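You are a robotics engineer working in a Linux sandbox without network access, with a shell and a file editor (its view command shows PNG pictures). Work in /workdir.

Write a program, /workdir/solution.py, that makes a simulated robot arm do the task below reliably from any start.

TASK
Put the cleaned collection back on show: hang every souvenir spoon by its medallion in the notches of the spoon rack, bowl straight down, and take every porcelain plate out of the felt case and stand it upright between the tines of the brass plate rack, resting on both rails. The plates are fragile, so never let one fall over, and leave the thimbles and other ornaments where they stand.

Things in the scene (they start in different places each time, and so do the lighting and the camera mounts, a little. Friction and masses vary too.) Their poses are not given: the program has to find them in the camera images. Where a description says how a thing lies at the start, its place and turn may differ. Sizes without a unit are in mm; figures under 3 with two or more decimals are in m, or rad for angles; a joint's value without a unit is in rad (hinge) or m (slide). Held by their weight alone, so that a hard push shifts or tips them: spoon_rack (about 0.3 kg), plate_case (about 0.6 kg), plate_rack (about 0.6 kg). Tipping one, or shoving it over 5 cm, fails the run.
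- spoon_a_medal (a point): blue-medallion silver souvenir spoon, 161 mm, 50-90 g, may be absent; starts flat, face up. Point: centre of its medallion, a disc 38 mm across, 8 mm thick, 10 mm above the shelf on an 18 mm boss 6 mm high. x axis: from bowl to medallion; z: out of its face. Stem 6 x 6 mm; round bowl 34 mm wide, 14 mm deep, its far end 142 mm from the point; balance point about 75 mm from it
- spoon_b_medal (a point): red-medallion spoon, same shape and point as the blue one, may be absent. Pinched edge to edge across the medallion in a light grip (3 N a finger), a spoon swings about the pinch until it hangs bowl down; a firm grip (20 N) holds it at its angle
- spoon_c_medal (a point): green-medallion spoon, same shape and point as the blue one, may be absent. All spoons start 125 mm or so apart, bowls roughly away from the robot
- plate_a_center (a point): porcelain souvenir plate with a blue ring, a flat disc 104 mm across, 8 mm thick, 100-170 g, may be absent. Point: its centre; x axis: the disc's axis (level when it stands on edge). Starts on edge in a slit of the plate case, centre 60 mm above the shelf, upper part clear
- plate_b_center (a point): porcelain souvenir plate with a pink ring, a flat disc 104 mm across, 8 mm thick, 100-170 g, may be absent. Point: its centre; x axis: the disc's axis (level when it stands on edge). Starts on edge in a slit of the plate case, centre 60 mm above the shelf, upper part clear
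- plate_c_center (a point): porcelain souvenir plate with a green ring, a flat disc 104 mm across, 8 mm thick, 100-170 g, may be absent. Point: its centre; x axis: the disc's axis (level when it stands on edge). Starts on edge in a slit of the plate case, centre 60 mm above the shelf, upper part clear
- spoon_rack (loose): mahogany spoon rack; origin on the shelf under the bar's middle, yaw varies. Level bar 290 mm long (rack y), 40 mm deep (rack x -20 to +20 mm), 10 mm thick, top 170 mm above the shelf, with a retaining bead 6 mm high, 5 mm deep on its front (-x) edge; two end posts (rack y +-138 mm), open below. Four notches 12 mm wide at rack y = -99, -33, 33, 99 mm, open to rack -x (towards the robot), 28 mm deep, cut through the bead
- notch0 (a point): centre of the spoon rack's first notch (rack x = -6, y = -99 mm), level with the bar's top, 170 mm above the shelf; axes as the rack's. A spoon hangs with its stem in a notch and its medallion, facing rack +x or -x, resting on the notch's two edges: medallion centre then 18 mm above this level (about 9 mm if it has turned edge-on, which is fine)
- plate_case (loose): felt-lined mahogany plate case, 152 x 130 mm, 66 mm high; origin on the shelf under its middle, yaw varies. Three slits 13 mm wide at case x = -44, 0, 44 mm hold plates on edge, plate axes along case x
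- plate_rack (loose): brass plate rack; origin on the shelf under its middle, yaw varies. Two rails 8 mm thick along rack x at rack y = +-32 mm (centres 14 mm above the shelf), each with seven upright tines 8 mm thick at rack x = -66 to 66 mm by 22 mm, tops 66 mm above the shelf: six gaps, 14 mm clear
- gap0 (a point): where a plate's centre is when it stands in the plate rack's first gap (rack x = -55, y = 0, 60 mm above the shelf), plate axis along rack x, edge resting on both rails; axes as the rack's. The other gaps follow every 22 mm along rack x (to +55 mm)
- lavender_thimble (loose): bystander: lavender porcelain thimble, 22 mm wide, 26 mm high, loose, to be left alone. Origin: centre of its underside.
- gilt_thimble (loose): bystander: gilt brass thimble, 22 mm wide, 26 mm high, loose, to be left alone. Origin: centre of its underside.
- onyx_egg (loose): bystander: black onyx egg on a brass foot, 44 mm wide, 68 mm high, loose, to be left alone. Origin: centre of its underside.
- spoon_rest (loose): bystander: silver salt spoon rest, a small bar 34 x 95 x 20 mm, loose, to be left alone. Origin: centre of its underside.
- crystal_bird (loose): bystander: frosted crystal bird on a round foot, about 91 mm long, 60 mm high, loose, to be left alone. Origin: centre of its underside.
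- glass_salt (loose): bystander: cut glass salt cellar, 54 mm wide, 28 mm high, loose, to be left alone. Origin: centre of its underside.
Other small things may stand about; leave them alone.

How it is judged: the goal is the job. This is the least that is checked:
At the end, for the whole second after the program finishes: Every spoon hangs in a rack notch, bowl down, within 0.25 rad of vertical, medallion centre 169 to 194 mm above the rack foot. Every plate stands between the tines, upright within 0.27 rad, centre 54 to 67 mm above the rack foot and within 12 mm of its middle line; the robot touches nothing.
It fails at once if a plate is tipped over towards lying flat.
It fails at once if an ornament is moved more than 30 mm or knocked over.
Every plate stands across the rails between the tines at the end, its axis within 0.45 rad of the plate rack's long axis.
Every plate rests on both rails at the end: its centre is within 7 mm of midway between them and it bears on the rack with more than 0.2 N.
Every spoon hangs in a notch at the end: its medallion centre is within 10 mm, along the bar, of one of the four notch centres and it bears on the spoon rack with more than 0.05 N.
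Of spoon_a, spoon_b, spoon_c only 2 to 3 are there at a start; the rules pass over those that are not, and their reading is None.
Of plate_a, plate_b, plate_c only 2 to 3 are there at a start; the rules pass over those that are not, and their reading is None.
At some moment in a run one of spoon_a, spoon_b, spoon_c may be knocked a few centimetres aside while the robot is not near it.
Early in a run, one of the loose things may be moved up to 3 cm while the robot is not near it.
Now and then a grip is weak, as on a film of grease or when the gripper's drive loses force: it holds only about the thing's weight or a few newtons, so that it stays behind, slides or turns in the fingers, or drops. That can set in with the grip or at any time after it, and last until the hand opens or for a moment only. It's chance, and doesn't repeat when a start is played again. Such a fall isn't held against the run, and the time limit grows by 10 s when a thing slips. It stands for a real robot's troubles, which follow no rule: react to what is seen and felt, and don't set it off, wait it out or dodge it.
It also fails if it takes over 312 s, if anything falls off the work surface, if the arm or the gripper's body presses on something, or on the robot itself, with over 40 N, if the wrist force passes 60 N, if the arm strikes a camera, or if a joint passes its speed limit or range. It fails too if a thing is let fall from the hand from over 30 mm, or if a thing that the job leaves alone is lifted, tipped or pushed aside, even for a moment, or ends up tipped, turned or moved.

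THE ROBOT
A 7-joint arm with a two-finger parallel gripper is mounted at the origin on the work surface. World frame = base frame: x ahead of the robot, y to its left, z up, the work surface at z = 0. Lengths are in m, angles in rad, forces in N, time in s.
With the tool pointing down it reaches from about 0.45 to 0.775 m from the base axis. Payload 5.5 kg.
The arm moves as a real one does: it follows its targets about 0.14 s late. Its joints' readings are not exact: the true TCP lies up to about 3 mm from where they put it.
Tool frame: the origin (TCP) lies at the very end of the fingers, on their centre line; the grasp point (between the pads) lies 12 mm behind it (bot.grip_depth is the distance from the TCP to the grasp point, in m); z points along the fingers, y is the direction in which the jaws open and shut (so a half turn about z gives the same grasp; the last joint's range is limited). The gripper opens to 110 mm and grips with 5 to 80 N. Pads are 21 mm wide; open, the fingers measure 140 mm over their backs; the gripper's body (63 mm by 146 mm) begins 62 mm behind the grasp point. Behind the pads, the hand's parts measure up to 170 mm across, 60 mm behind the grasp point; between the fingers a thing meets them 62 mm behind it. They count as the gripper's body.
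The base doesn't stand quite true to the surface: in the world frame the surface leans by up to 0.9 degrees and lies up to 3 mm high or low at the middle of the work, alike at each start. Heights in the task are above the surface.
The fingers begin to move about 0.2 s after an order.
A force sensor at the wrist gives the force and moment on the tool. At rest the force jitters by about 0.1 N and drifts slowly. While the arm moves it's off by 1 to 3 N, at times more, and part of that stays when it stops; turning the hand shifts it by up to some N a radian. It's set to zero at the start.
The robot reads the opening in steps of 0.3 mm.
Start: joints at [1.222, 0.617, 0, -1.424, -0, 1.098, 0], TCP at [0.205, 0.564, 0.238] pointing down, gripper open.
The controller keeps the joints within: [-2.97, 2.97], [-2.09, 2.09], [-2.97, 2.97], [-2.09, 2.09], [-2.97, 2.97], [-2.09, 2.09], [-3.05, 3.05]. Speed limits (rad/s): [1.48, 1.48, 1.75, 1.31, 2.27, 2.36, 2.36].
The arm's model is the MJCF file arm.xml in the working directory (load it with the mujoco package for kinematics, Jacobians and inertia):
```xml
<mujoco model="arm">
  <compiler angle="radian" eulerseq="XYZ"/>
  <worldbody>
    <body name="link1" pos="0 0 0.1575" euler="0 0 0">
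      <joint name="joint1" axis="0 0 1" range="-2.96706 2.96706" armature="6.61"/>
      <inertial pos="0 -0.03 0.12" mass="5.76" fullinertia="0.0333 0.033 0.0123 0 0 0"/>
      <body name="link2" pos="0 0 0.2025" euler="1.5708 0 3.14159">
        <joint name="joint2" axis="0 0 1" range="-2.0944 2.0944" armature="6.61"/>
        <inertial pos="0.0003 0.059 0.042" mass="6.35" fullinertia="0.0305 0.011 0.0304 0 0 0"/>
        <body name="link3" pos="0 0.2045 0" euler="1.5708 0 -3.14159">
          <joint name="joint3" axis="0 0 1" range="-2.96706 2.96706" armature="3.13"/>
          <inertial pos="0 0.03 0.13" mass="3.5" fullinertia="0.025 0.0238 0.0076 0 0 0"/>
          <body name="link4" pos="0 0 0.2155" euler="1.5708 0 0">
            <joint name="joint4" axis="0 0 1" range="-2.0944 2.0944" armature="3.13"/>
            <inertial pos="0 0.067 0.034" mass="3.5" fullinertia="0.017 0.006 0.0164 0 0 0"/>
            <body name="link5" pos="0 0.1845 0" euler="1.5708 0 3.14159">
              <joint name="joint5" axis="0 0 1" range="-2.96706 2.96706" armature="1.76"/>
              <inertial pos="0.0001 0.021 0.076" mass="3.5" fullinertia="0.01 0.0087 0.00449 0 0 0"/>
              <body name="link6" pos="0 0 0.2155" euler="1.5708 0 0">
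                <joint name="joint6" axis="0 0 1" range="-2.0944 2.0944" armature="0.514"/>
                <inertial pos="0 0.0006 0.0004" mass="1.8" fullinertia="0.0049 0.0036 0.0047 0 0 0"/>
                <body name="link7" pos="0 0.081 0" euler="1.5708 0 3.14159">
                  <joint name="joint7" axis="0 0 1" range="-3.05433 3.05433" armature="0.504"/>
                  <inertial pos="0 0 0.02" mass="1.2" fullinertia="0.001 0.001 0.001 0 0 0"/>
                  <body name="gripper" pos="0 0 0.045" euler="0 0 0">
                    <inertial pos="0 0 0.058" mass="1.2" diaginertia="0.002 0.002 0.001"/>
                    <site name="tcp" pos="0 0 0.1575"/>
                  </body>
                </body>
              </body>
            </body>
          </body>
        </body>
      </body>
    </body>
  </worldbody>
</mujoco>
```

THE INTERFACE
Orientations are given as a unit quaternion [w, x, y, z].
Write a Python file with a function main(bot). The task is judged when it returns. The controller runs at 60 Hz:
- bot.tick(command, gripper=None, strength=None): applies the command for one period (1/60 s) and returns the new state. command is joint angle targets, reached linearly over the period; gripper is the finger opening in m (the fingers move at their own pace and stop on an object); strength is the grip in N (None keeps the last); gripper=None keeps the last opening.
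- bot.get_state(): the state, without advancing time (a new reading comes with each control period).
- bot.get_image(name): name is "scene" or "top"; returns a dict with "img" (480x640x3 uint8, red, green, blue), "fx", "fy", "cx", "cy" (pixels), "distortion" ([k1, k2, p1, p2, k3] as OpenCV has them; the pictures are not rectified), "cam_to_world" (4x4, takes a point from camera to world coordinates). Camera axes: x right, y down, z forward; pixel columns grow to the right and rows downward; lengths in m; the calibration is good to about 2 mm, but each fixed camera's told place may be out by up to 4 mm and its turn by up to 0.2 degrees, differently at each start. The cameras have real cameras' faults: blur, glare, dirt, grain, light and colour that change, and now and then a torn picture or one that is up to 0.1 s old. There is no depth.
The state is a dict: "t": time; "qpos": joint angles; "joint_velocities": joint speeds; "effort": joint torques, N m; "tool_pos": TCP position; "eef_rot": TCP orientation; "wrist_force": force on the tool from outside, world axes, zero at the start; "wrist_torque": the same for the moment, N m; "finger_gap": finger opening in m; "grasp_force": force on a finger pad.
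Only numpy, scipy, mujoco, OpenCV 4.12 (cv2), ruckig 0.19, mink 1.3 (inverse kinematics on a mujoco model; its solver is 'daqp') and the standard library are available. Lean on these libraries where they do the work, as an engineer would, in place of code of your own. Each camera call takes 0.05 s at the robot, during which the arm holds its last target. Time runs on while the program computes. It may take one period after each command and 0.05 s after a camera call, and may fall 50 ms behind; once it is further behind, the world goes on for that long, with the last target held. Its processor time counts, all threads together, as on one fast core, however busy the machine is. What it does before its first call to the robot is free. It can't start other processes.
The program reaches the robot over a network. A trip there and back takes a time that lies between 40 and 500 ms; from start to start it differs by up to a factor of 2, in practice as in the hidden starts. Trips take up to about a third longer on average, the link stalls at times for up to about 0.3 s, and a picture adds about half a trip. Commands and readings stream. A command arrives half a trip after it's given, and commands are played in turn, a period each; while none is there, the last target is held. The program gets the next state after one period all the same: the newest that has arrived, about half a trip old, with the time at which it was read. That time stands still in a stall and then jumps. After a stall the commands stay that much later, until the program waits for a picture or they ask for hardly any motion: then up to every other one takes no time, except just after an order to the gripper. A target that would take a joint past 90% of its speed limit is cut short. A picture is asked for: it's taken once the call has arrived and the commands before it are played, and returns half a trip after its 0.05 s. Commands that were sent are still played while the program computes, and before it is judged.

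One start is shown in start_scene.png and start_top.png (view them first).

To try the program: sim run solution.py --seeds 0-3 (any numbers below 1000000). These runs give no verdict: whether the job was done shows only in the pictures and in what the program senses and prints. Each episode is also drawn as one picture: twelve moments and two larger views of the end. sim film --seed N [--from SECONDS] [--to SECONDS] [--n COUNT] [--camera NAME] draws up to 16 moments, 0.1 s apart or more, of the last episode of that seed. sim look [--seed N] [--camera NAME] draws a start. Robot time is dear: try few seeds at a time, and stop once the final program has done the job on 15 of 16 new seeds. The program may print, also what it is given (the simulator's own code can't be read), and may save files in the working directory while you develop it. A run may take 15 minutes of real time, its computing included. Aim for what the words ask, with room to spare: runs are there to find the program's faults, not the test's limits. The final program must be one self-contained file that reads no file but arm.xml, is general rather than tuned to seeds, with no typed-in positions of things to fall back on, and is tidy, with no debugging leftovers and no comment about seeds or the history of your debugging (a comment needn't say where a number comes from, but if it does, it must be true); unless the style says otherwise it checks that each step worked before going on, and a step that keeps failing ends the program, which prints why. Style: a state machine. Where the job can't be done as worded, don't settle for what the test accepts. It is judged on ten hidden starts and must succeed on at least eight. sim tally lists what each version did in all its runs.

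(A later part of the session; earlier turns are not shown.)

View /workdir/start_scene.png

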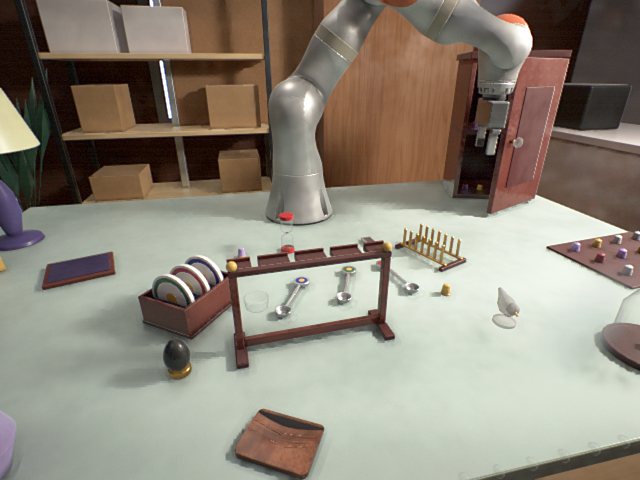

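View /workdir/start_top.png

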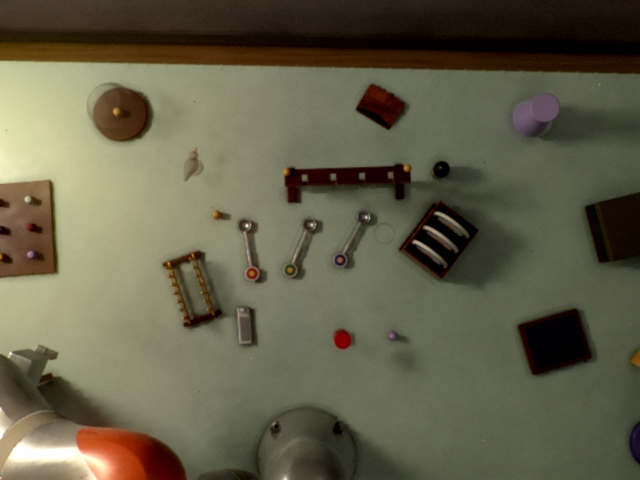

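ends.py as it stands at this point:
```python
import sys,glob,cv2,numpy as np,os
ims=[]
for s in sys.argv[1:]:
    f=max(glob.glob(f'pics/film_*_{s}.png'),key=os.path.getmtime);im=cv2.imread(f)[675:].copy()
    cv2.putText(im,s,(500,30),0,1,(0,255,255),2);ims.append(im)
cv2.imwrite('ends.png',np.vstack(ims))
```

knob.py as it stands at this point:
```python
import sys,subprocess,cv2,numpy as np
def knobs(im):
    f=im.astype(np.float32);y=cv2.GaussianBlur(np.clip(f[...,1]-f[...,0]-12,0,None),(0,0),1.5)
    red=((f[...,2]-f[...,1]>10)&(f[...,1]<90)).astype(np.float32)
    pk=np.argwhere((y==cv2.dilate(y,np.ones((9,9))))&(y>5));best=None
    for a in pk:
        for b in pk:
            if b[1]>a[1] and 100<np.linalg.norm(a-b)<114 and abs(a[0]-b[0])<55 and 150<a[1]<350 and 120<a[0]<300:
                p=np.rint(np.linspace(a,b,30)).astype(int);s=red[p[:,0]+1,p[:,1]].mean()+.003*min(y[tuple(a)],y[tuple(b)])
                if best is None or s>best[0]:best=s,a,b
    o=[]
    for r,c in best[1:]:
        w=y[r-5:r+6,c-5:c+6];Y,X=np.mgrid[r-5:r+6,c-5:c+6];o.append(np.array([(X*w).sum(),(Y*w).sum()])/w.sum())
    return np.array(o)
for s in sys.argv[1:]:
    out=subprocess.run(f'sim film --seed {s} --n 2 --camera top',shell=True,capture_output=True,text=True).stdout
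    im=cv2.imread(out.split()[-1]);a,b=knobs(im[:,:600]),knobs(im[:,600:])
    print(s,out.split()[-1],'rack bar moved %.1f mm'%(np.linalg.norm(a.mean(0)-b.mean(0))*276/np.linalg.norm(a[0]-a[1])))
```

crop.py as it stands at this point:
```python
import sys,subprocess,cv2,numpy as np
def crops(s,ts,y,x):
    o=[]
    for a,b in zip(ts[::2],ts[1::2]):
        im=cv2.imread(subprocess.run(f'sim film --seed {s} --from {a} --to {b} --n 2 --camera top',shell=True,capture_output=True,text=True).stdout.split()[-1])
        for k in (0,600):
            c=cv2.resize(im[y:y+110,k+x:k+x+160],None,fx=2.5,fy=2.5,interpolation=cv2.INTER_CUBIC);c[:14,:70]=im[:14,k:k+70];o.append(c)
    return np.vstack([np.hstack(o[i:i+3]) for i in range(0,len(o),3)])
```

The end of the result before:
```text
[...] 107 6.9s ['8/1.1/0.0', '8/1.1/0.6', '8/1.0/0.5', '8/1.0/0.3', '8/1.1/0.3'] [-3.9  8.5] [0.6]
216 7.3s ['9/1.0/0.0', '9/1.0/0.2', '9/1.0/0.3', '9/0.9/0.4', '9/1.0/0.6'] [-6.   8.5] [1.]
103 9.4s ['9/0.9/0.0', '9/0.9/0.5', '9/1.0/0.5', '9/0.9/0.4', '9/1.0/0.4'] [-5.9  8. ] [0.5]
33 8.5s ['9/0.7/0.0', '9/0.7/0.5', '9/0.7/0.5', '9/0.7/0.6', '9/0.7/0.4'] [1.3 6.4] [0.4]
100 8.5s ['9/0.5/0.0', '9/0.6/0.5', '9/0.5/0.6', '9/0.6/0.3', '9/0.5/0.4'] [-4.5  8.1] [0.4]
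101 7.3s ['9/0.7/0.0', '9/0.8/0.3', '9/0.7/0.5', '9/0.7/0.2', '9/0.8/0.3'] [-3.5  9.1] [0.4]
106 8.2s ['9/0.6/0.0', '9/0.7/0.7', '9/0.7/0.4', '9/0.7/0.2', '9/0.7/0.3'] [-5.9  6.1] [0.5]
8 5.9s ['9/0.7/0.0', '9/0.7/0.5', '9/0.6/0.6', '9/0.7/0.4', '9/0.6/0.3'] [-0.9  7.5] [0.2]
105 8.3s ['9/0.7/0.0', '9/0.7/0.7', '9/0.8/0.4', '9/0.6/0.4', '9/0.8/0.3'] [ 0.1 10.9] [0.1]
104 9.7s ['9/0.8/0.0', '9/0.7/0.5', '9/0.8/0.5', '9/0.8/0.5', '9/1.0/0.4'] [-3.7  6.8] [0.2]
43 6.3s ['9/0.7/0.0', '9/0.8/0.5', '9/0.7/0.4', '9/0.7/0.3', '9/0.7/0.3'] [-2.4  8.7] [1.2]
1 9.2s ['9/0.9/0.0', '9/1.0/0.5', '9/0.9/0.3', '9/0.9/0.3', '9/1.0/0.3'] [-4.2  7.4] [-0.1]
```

```bash
cd /workdir && cat src/*.py | grep -v '#DBG' > solution.py; md5sum solution.py; sim run solution.py --seeds 216,221-225 | sed 's/(forces smoothed.*limit)//' | tee g1.log | grep -v -e drawn -e printed: -e 'hangs in' -e 'stands in'; python ends.py 216 221 222; cp ends.png e1.png; python ends.py 223 224 225; sim tally | tail -1; python knob.py 216 221 222 223 224 225
```

View /workdir/e1.png

View /workdir/ends.png

```text
559bf5e884f47807935b7274ce8da555  solution.py
seed 216: ran (195.39 s, 14.88 s of it while the program computed)
  peaks : {'wrist_N': 10.45, 'joint_speed': 0.78}
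     78.1 s  moved the green spoon to where it has more room
     93.4 s  moved the green spoon to where it has more room
    103.8 s  the grip is weak; taking hold again
    166.7 s  SURVEY failed: cannot find the plate rack
    176.7 s  the grip is weak; taking hold again
    190.7 s  SURVEY failed: cannot find the plate rack
    192.4 s  done: 2 spoons hang and 3 plates stand
seed 221: ran (107.07 s, 10.13 s of it while the program computed)
  peaks : {'wrist_N': 7.53, 'joint_speed': 0.78}
     47.9 s  RAISE_SPOON failed: the thing is not in the hand (opening 0.6 mm)
    101.8 s  ENTER_NOTCH failed: no clear route
    102.9 s  ENTER_NOTCH failed: no clear route
    103.9 s  ENTER_NOTCH failed: no clear route
    104.9 s  ENTER_NOTCH failed: no clear route
    104.9 s  giving up, because ENTER_NOTCH keeps failing
seed 222: ran (121.89 s, 10.61 s of it while the program computed)
  peaks : {'wrist_N': 9.43, 'joint_speed': 0.78}
     48.8 s  moved the blue spoon to where it has more room
     63.1 s  moved the green spoon to where it has more room
    106.8 s  moved the spoon rack to free a spoon that lay under it
    120.4 s  PLUMB_SPOON failed: no clear route
    120.4 s  PLUMB_SPOON failed: no clear route
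    120.4 s  PLUMB_SPOON failed: no clear route
    120.4 s  PLUMB_SPOON failed: no clear route
    120.4 s  giving up, because PLUMB_SPOON keeps failing
seed 223: ran (228.67 s, 16.47 s of it while the program computed)
  peaks : {'wrist_N': 11.06, 'joint_speed': 0.78}
     50.5 s  moved the blue spoon to where it has more room
    122.4 s  moved the red spoon to where it has more room
    224.4 s  done: 3 spoons hang and 3 plates stand
seed 224: ran (201.83 s, 13.78 s of it while the program computed)
  peaks : {'wrist_N': 10.76, 'joint_speed': 0.78}
     77.9 s  the grip is weak; taking hold again
    111.4 s  DRAW_PLATE failed: the thing is not in the hand (opening 0.6 mm)
    151.8 s  CARRY_PLATE failed: the thing is not in the hand (opening 0.6 mm)
    197.9 s  done: 2 spoons hang and 3 plates stand
seed 225: stopped at 322.01 s: out of time (322.01 s, 24.01 s of it while the program computed)
  peaks : {'wrist_N': 22.62, 'joint_speed': 0.78}
     83.4 s  moved the blue spoon to where it has more room
     99.9 s  moved the spoon rack to free a spoon that lay under it
    118.9 s  moved the red spoon to where it has more room
    134.6 s  moved the spoon rack to free a spoon that lay under it
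    150.2 s  moved the red spoon to where it has more room
    165.2 s  moved the spoon rack to free a spoon that lay under it
    255.9 s  the grip is weak; taking hold again
    266.4 s  moved the blue spoon to where it has more room
    320.7 s  done: 3 spoons hang and 3 plates stand
6 run
version 21, solution.py as it stands: 6 runs, on seeds 216,221-225; peak wrist force 23 N, highest fall 56 mm, largest shift of a thing to be left alone 0 mm
216 /workdir/pics/part_65_216.png rack bar moved 0.0 mm
221 /workdir/pics/part_66_221.png rack bar moved 15.9 mm
222 /workdir/pics/part_67_222.png rack bar moved 42.0 mm
223 /workdir/pics/part_68_223.png rack bar moved 0.1 mm
224 /workdir/pics/part_69_224.png rack bar moved 0.1 mm
225 /workdir/pics/part_70_225.png rack bar moved 35.5 mm
```

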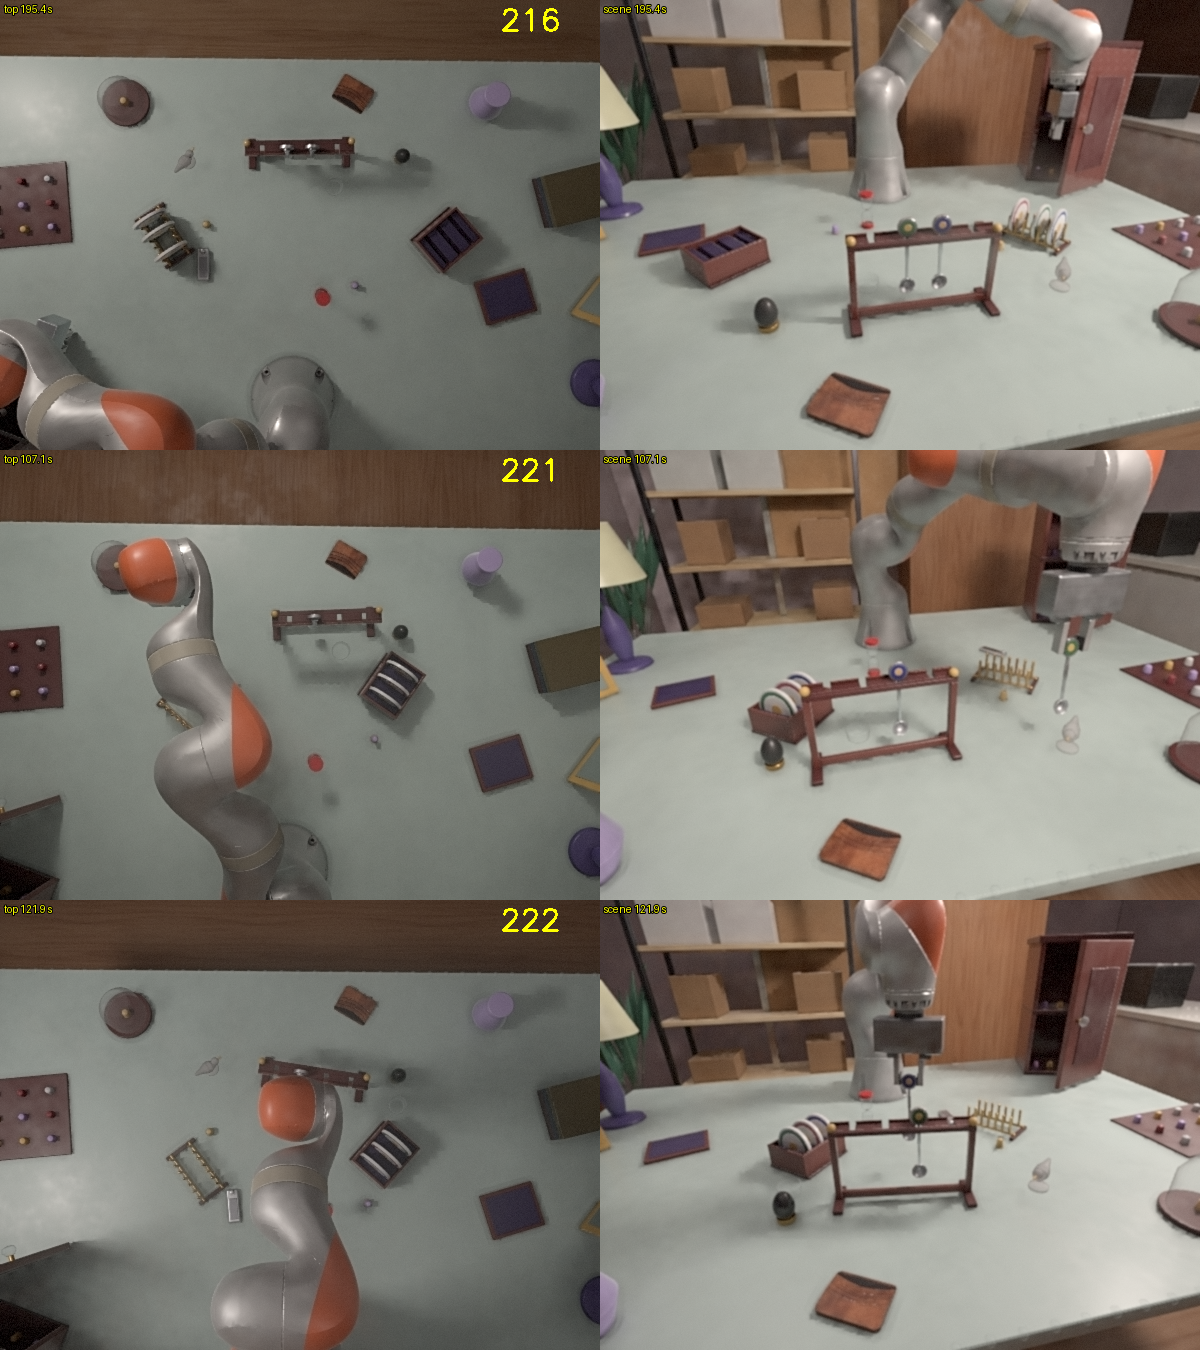

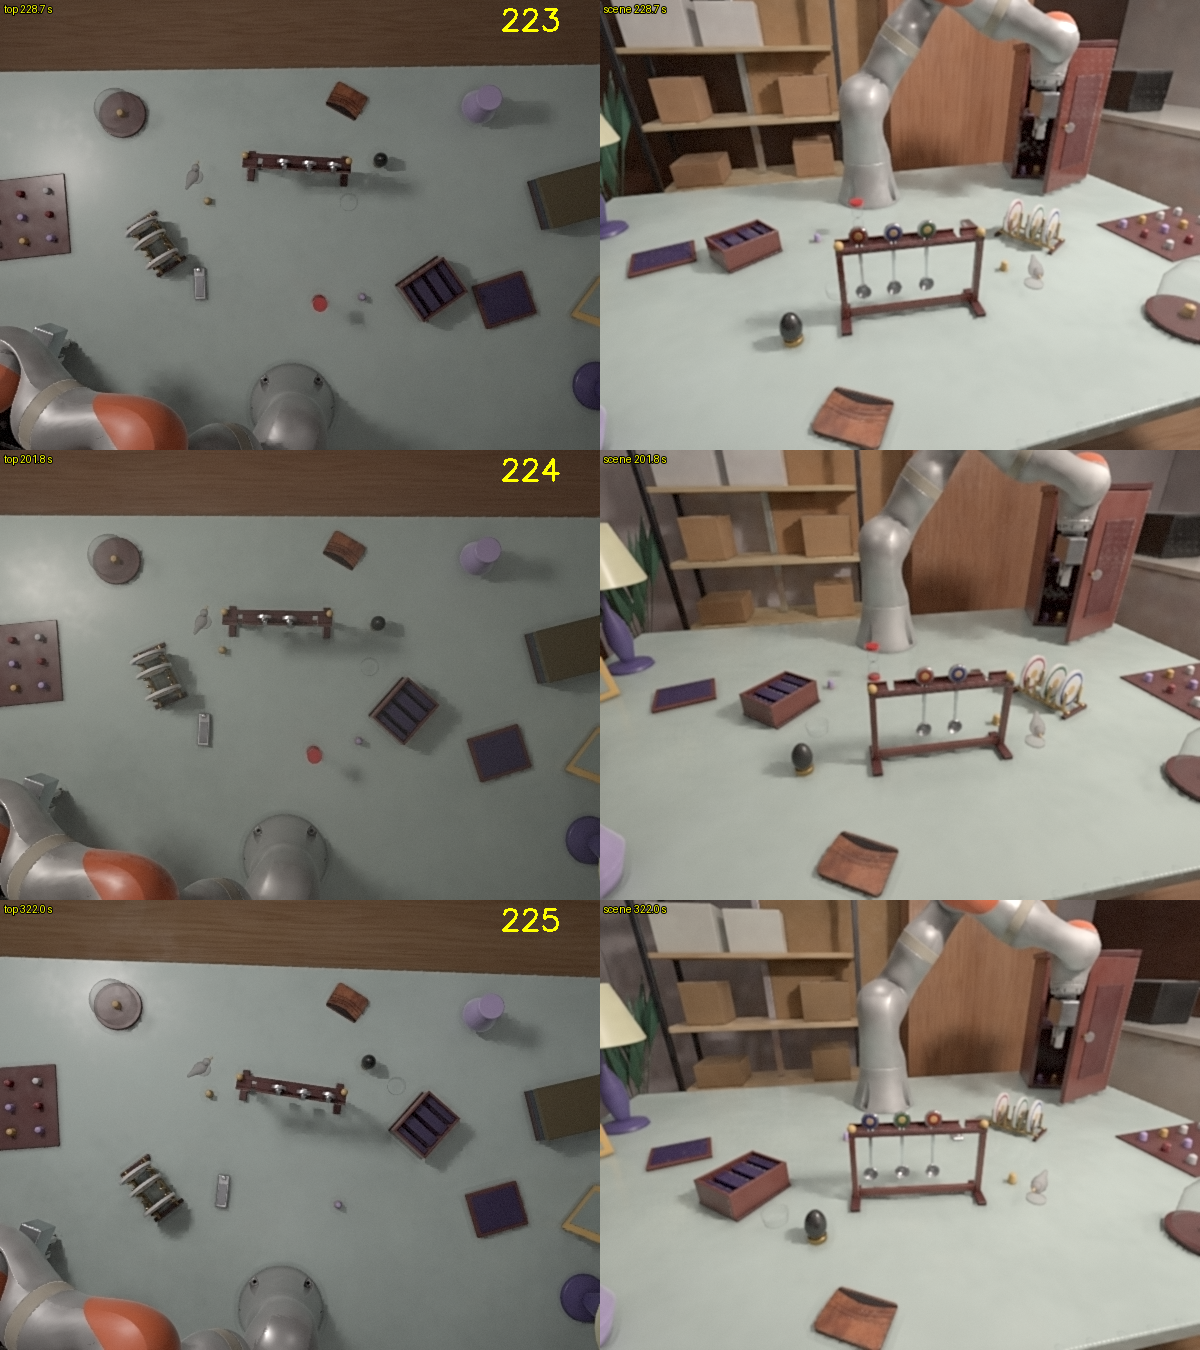

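```bash
cd /workdir && sed -n '/seed 224: ran/,/seed 216 drawn/p' g1.log; cp $(sim film --seed 224 --from 143 --to 153 --n 12 --camera scene | cut -d' ' -f2) e1.png; python -c "
from crop import *
a=np.vstack([crops(221,[0,4,12,36,52,107],130,250),crops(225,[0,70,86,102,121,137,152,167,200,224,246,269],150,225)])
cv2.imwrite('t.png',np.clip((a.astype(float)-40)*1.6,0,255).astype(np.uint8))"
cp dev0.txt dev.txt; cat >> dev.txt <<'E'
PROF={};DEPTH=[0];CUR=[None]
def prof(c,n):
    f=getattr(c,n)
    def g(s,*a,**k):
        import sys
        j=CUR[0]
        if DEPTH[0] or j is None: return f(s,*a,**k)
        fr=sys._getframe(1);t=j.bot.get_state()['t'];c0=time.process_time();DEPTH[0]=1
        try:return f(s,*a,**k)
        finally:
            DEPTH[0]=0;PROF.setdefault((j.cur,fr.f_code.co_name,fr.f_lineno,n),[]).append((j.bot.get_state()['t']-t,time.process_time()-c0))
    setattr(c,n,g)
for n in 'line swing grip wait'.split():prof(Arm,n)
prof(DevJob,'look')
for n in 'calibrate find_fixture find_cased_plates find_spoons find_clutter has_changed'.split():prof(Scene,n)
for n in 'route_height plumbing_pose best_gap best_notch spoon_pick spoon_slide spoon_draw'.split():prof(Planner,n)
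_r=DevJob.run
def rr(s):
    CUR[0]=s;_r(s)
    for k,v in PROF.items():
        if np.sum(v)>.4:print(*k,len(v),*np.mean(v,0).round(2))
DevJob.run=rr
E
cp dev.txt dev2.txt
```

View /workdir/e1.png

View /workdir/t.png

```text
seed 224: ran (201.83 s, 13.78 s of it while the program computed)
  peaks : {'wrist_N': 10.76, 'joint_speed': 0.78}
  printed:
     68.3 s  the red spoon hangs in the notch at -33 mm
     77.9 s  the grip is weak; taking hold again
    101.6 s  the blue spoon hangs in the notch at 33 mm
    111.4 s  DRAW_PLATE failed: the thing is not in the hand (opening 0.6 mm)
    138.7 s  a plate stands in the gap at 55 mm
    151.8 s  CARRY_PLATE failed: the thing is not in the hand (opening 0.6 mm)
    176.2 s  a plate stands in the gap at -55 mm
    197.9 s  a plate stands in the gap at 11 mm
    197.9 s  done: 2 spoons hang and 3 plates stand
seed 225: stopped at 322.01 s: out of time (322.01 s, 24.01 s of it while the program computed)
  peaks : {'wrist_N': 22.62, 'joint_speed': 0.78}
  printed:
     68.2 s  the green spoon hangs in the notch at -33 mm
     83.4 s  moved the blue spoon to where it has more room
     99.9 s  moved the spoon rack to free a spoon that lay under it
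    118.9 s  moved the red spoon to where it has more room
    134.6 s  moved the spoon rack to free a spoon that lay under it
    150.2 s  moved the red spoon to where it has more room
    165.2 s  moved the spoon rack to free a spoon that lay under it
    199.5 s  the red spoon hangs in the notch at 33 mm
    222.7 s  a plate stands in the gap at 55 mm
    245.0 s  a plate stands in the gap at -55 mm
    255.9 s  the grip is weak; taking hold again
    266.4 s  moved the blue spoon to where it has more room
    297.9 s  the blue spoon hangs in the notch at -99 mm
    320.7 s  a plate stands in the gap at 11 mm
    320.7 s  done: 3 spoons hang and 3 plates stand
seed 216 drawn, picture: /workdir/pics/film_117_216.png
```

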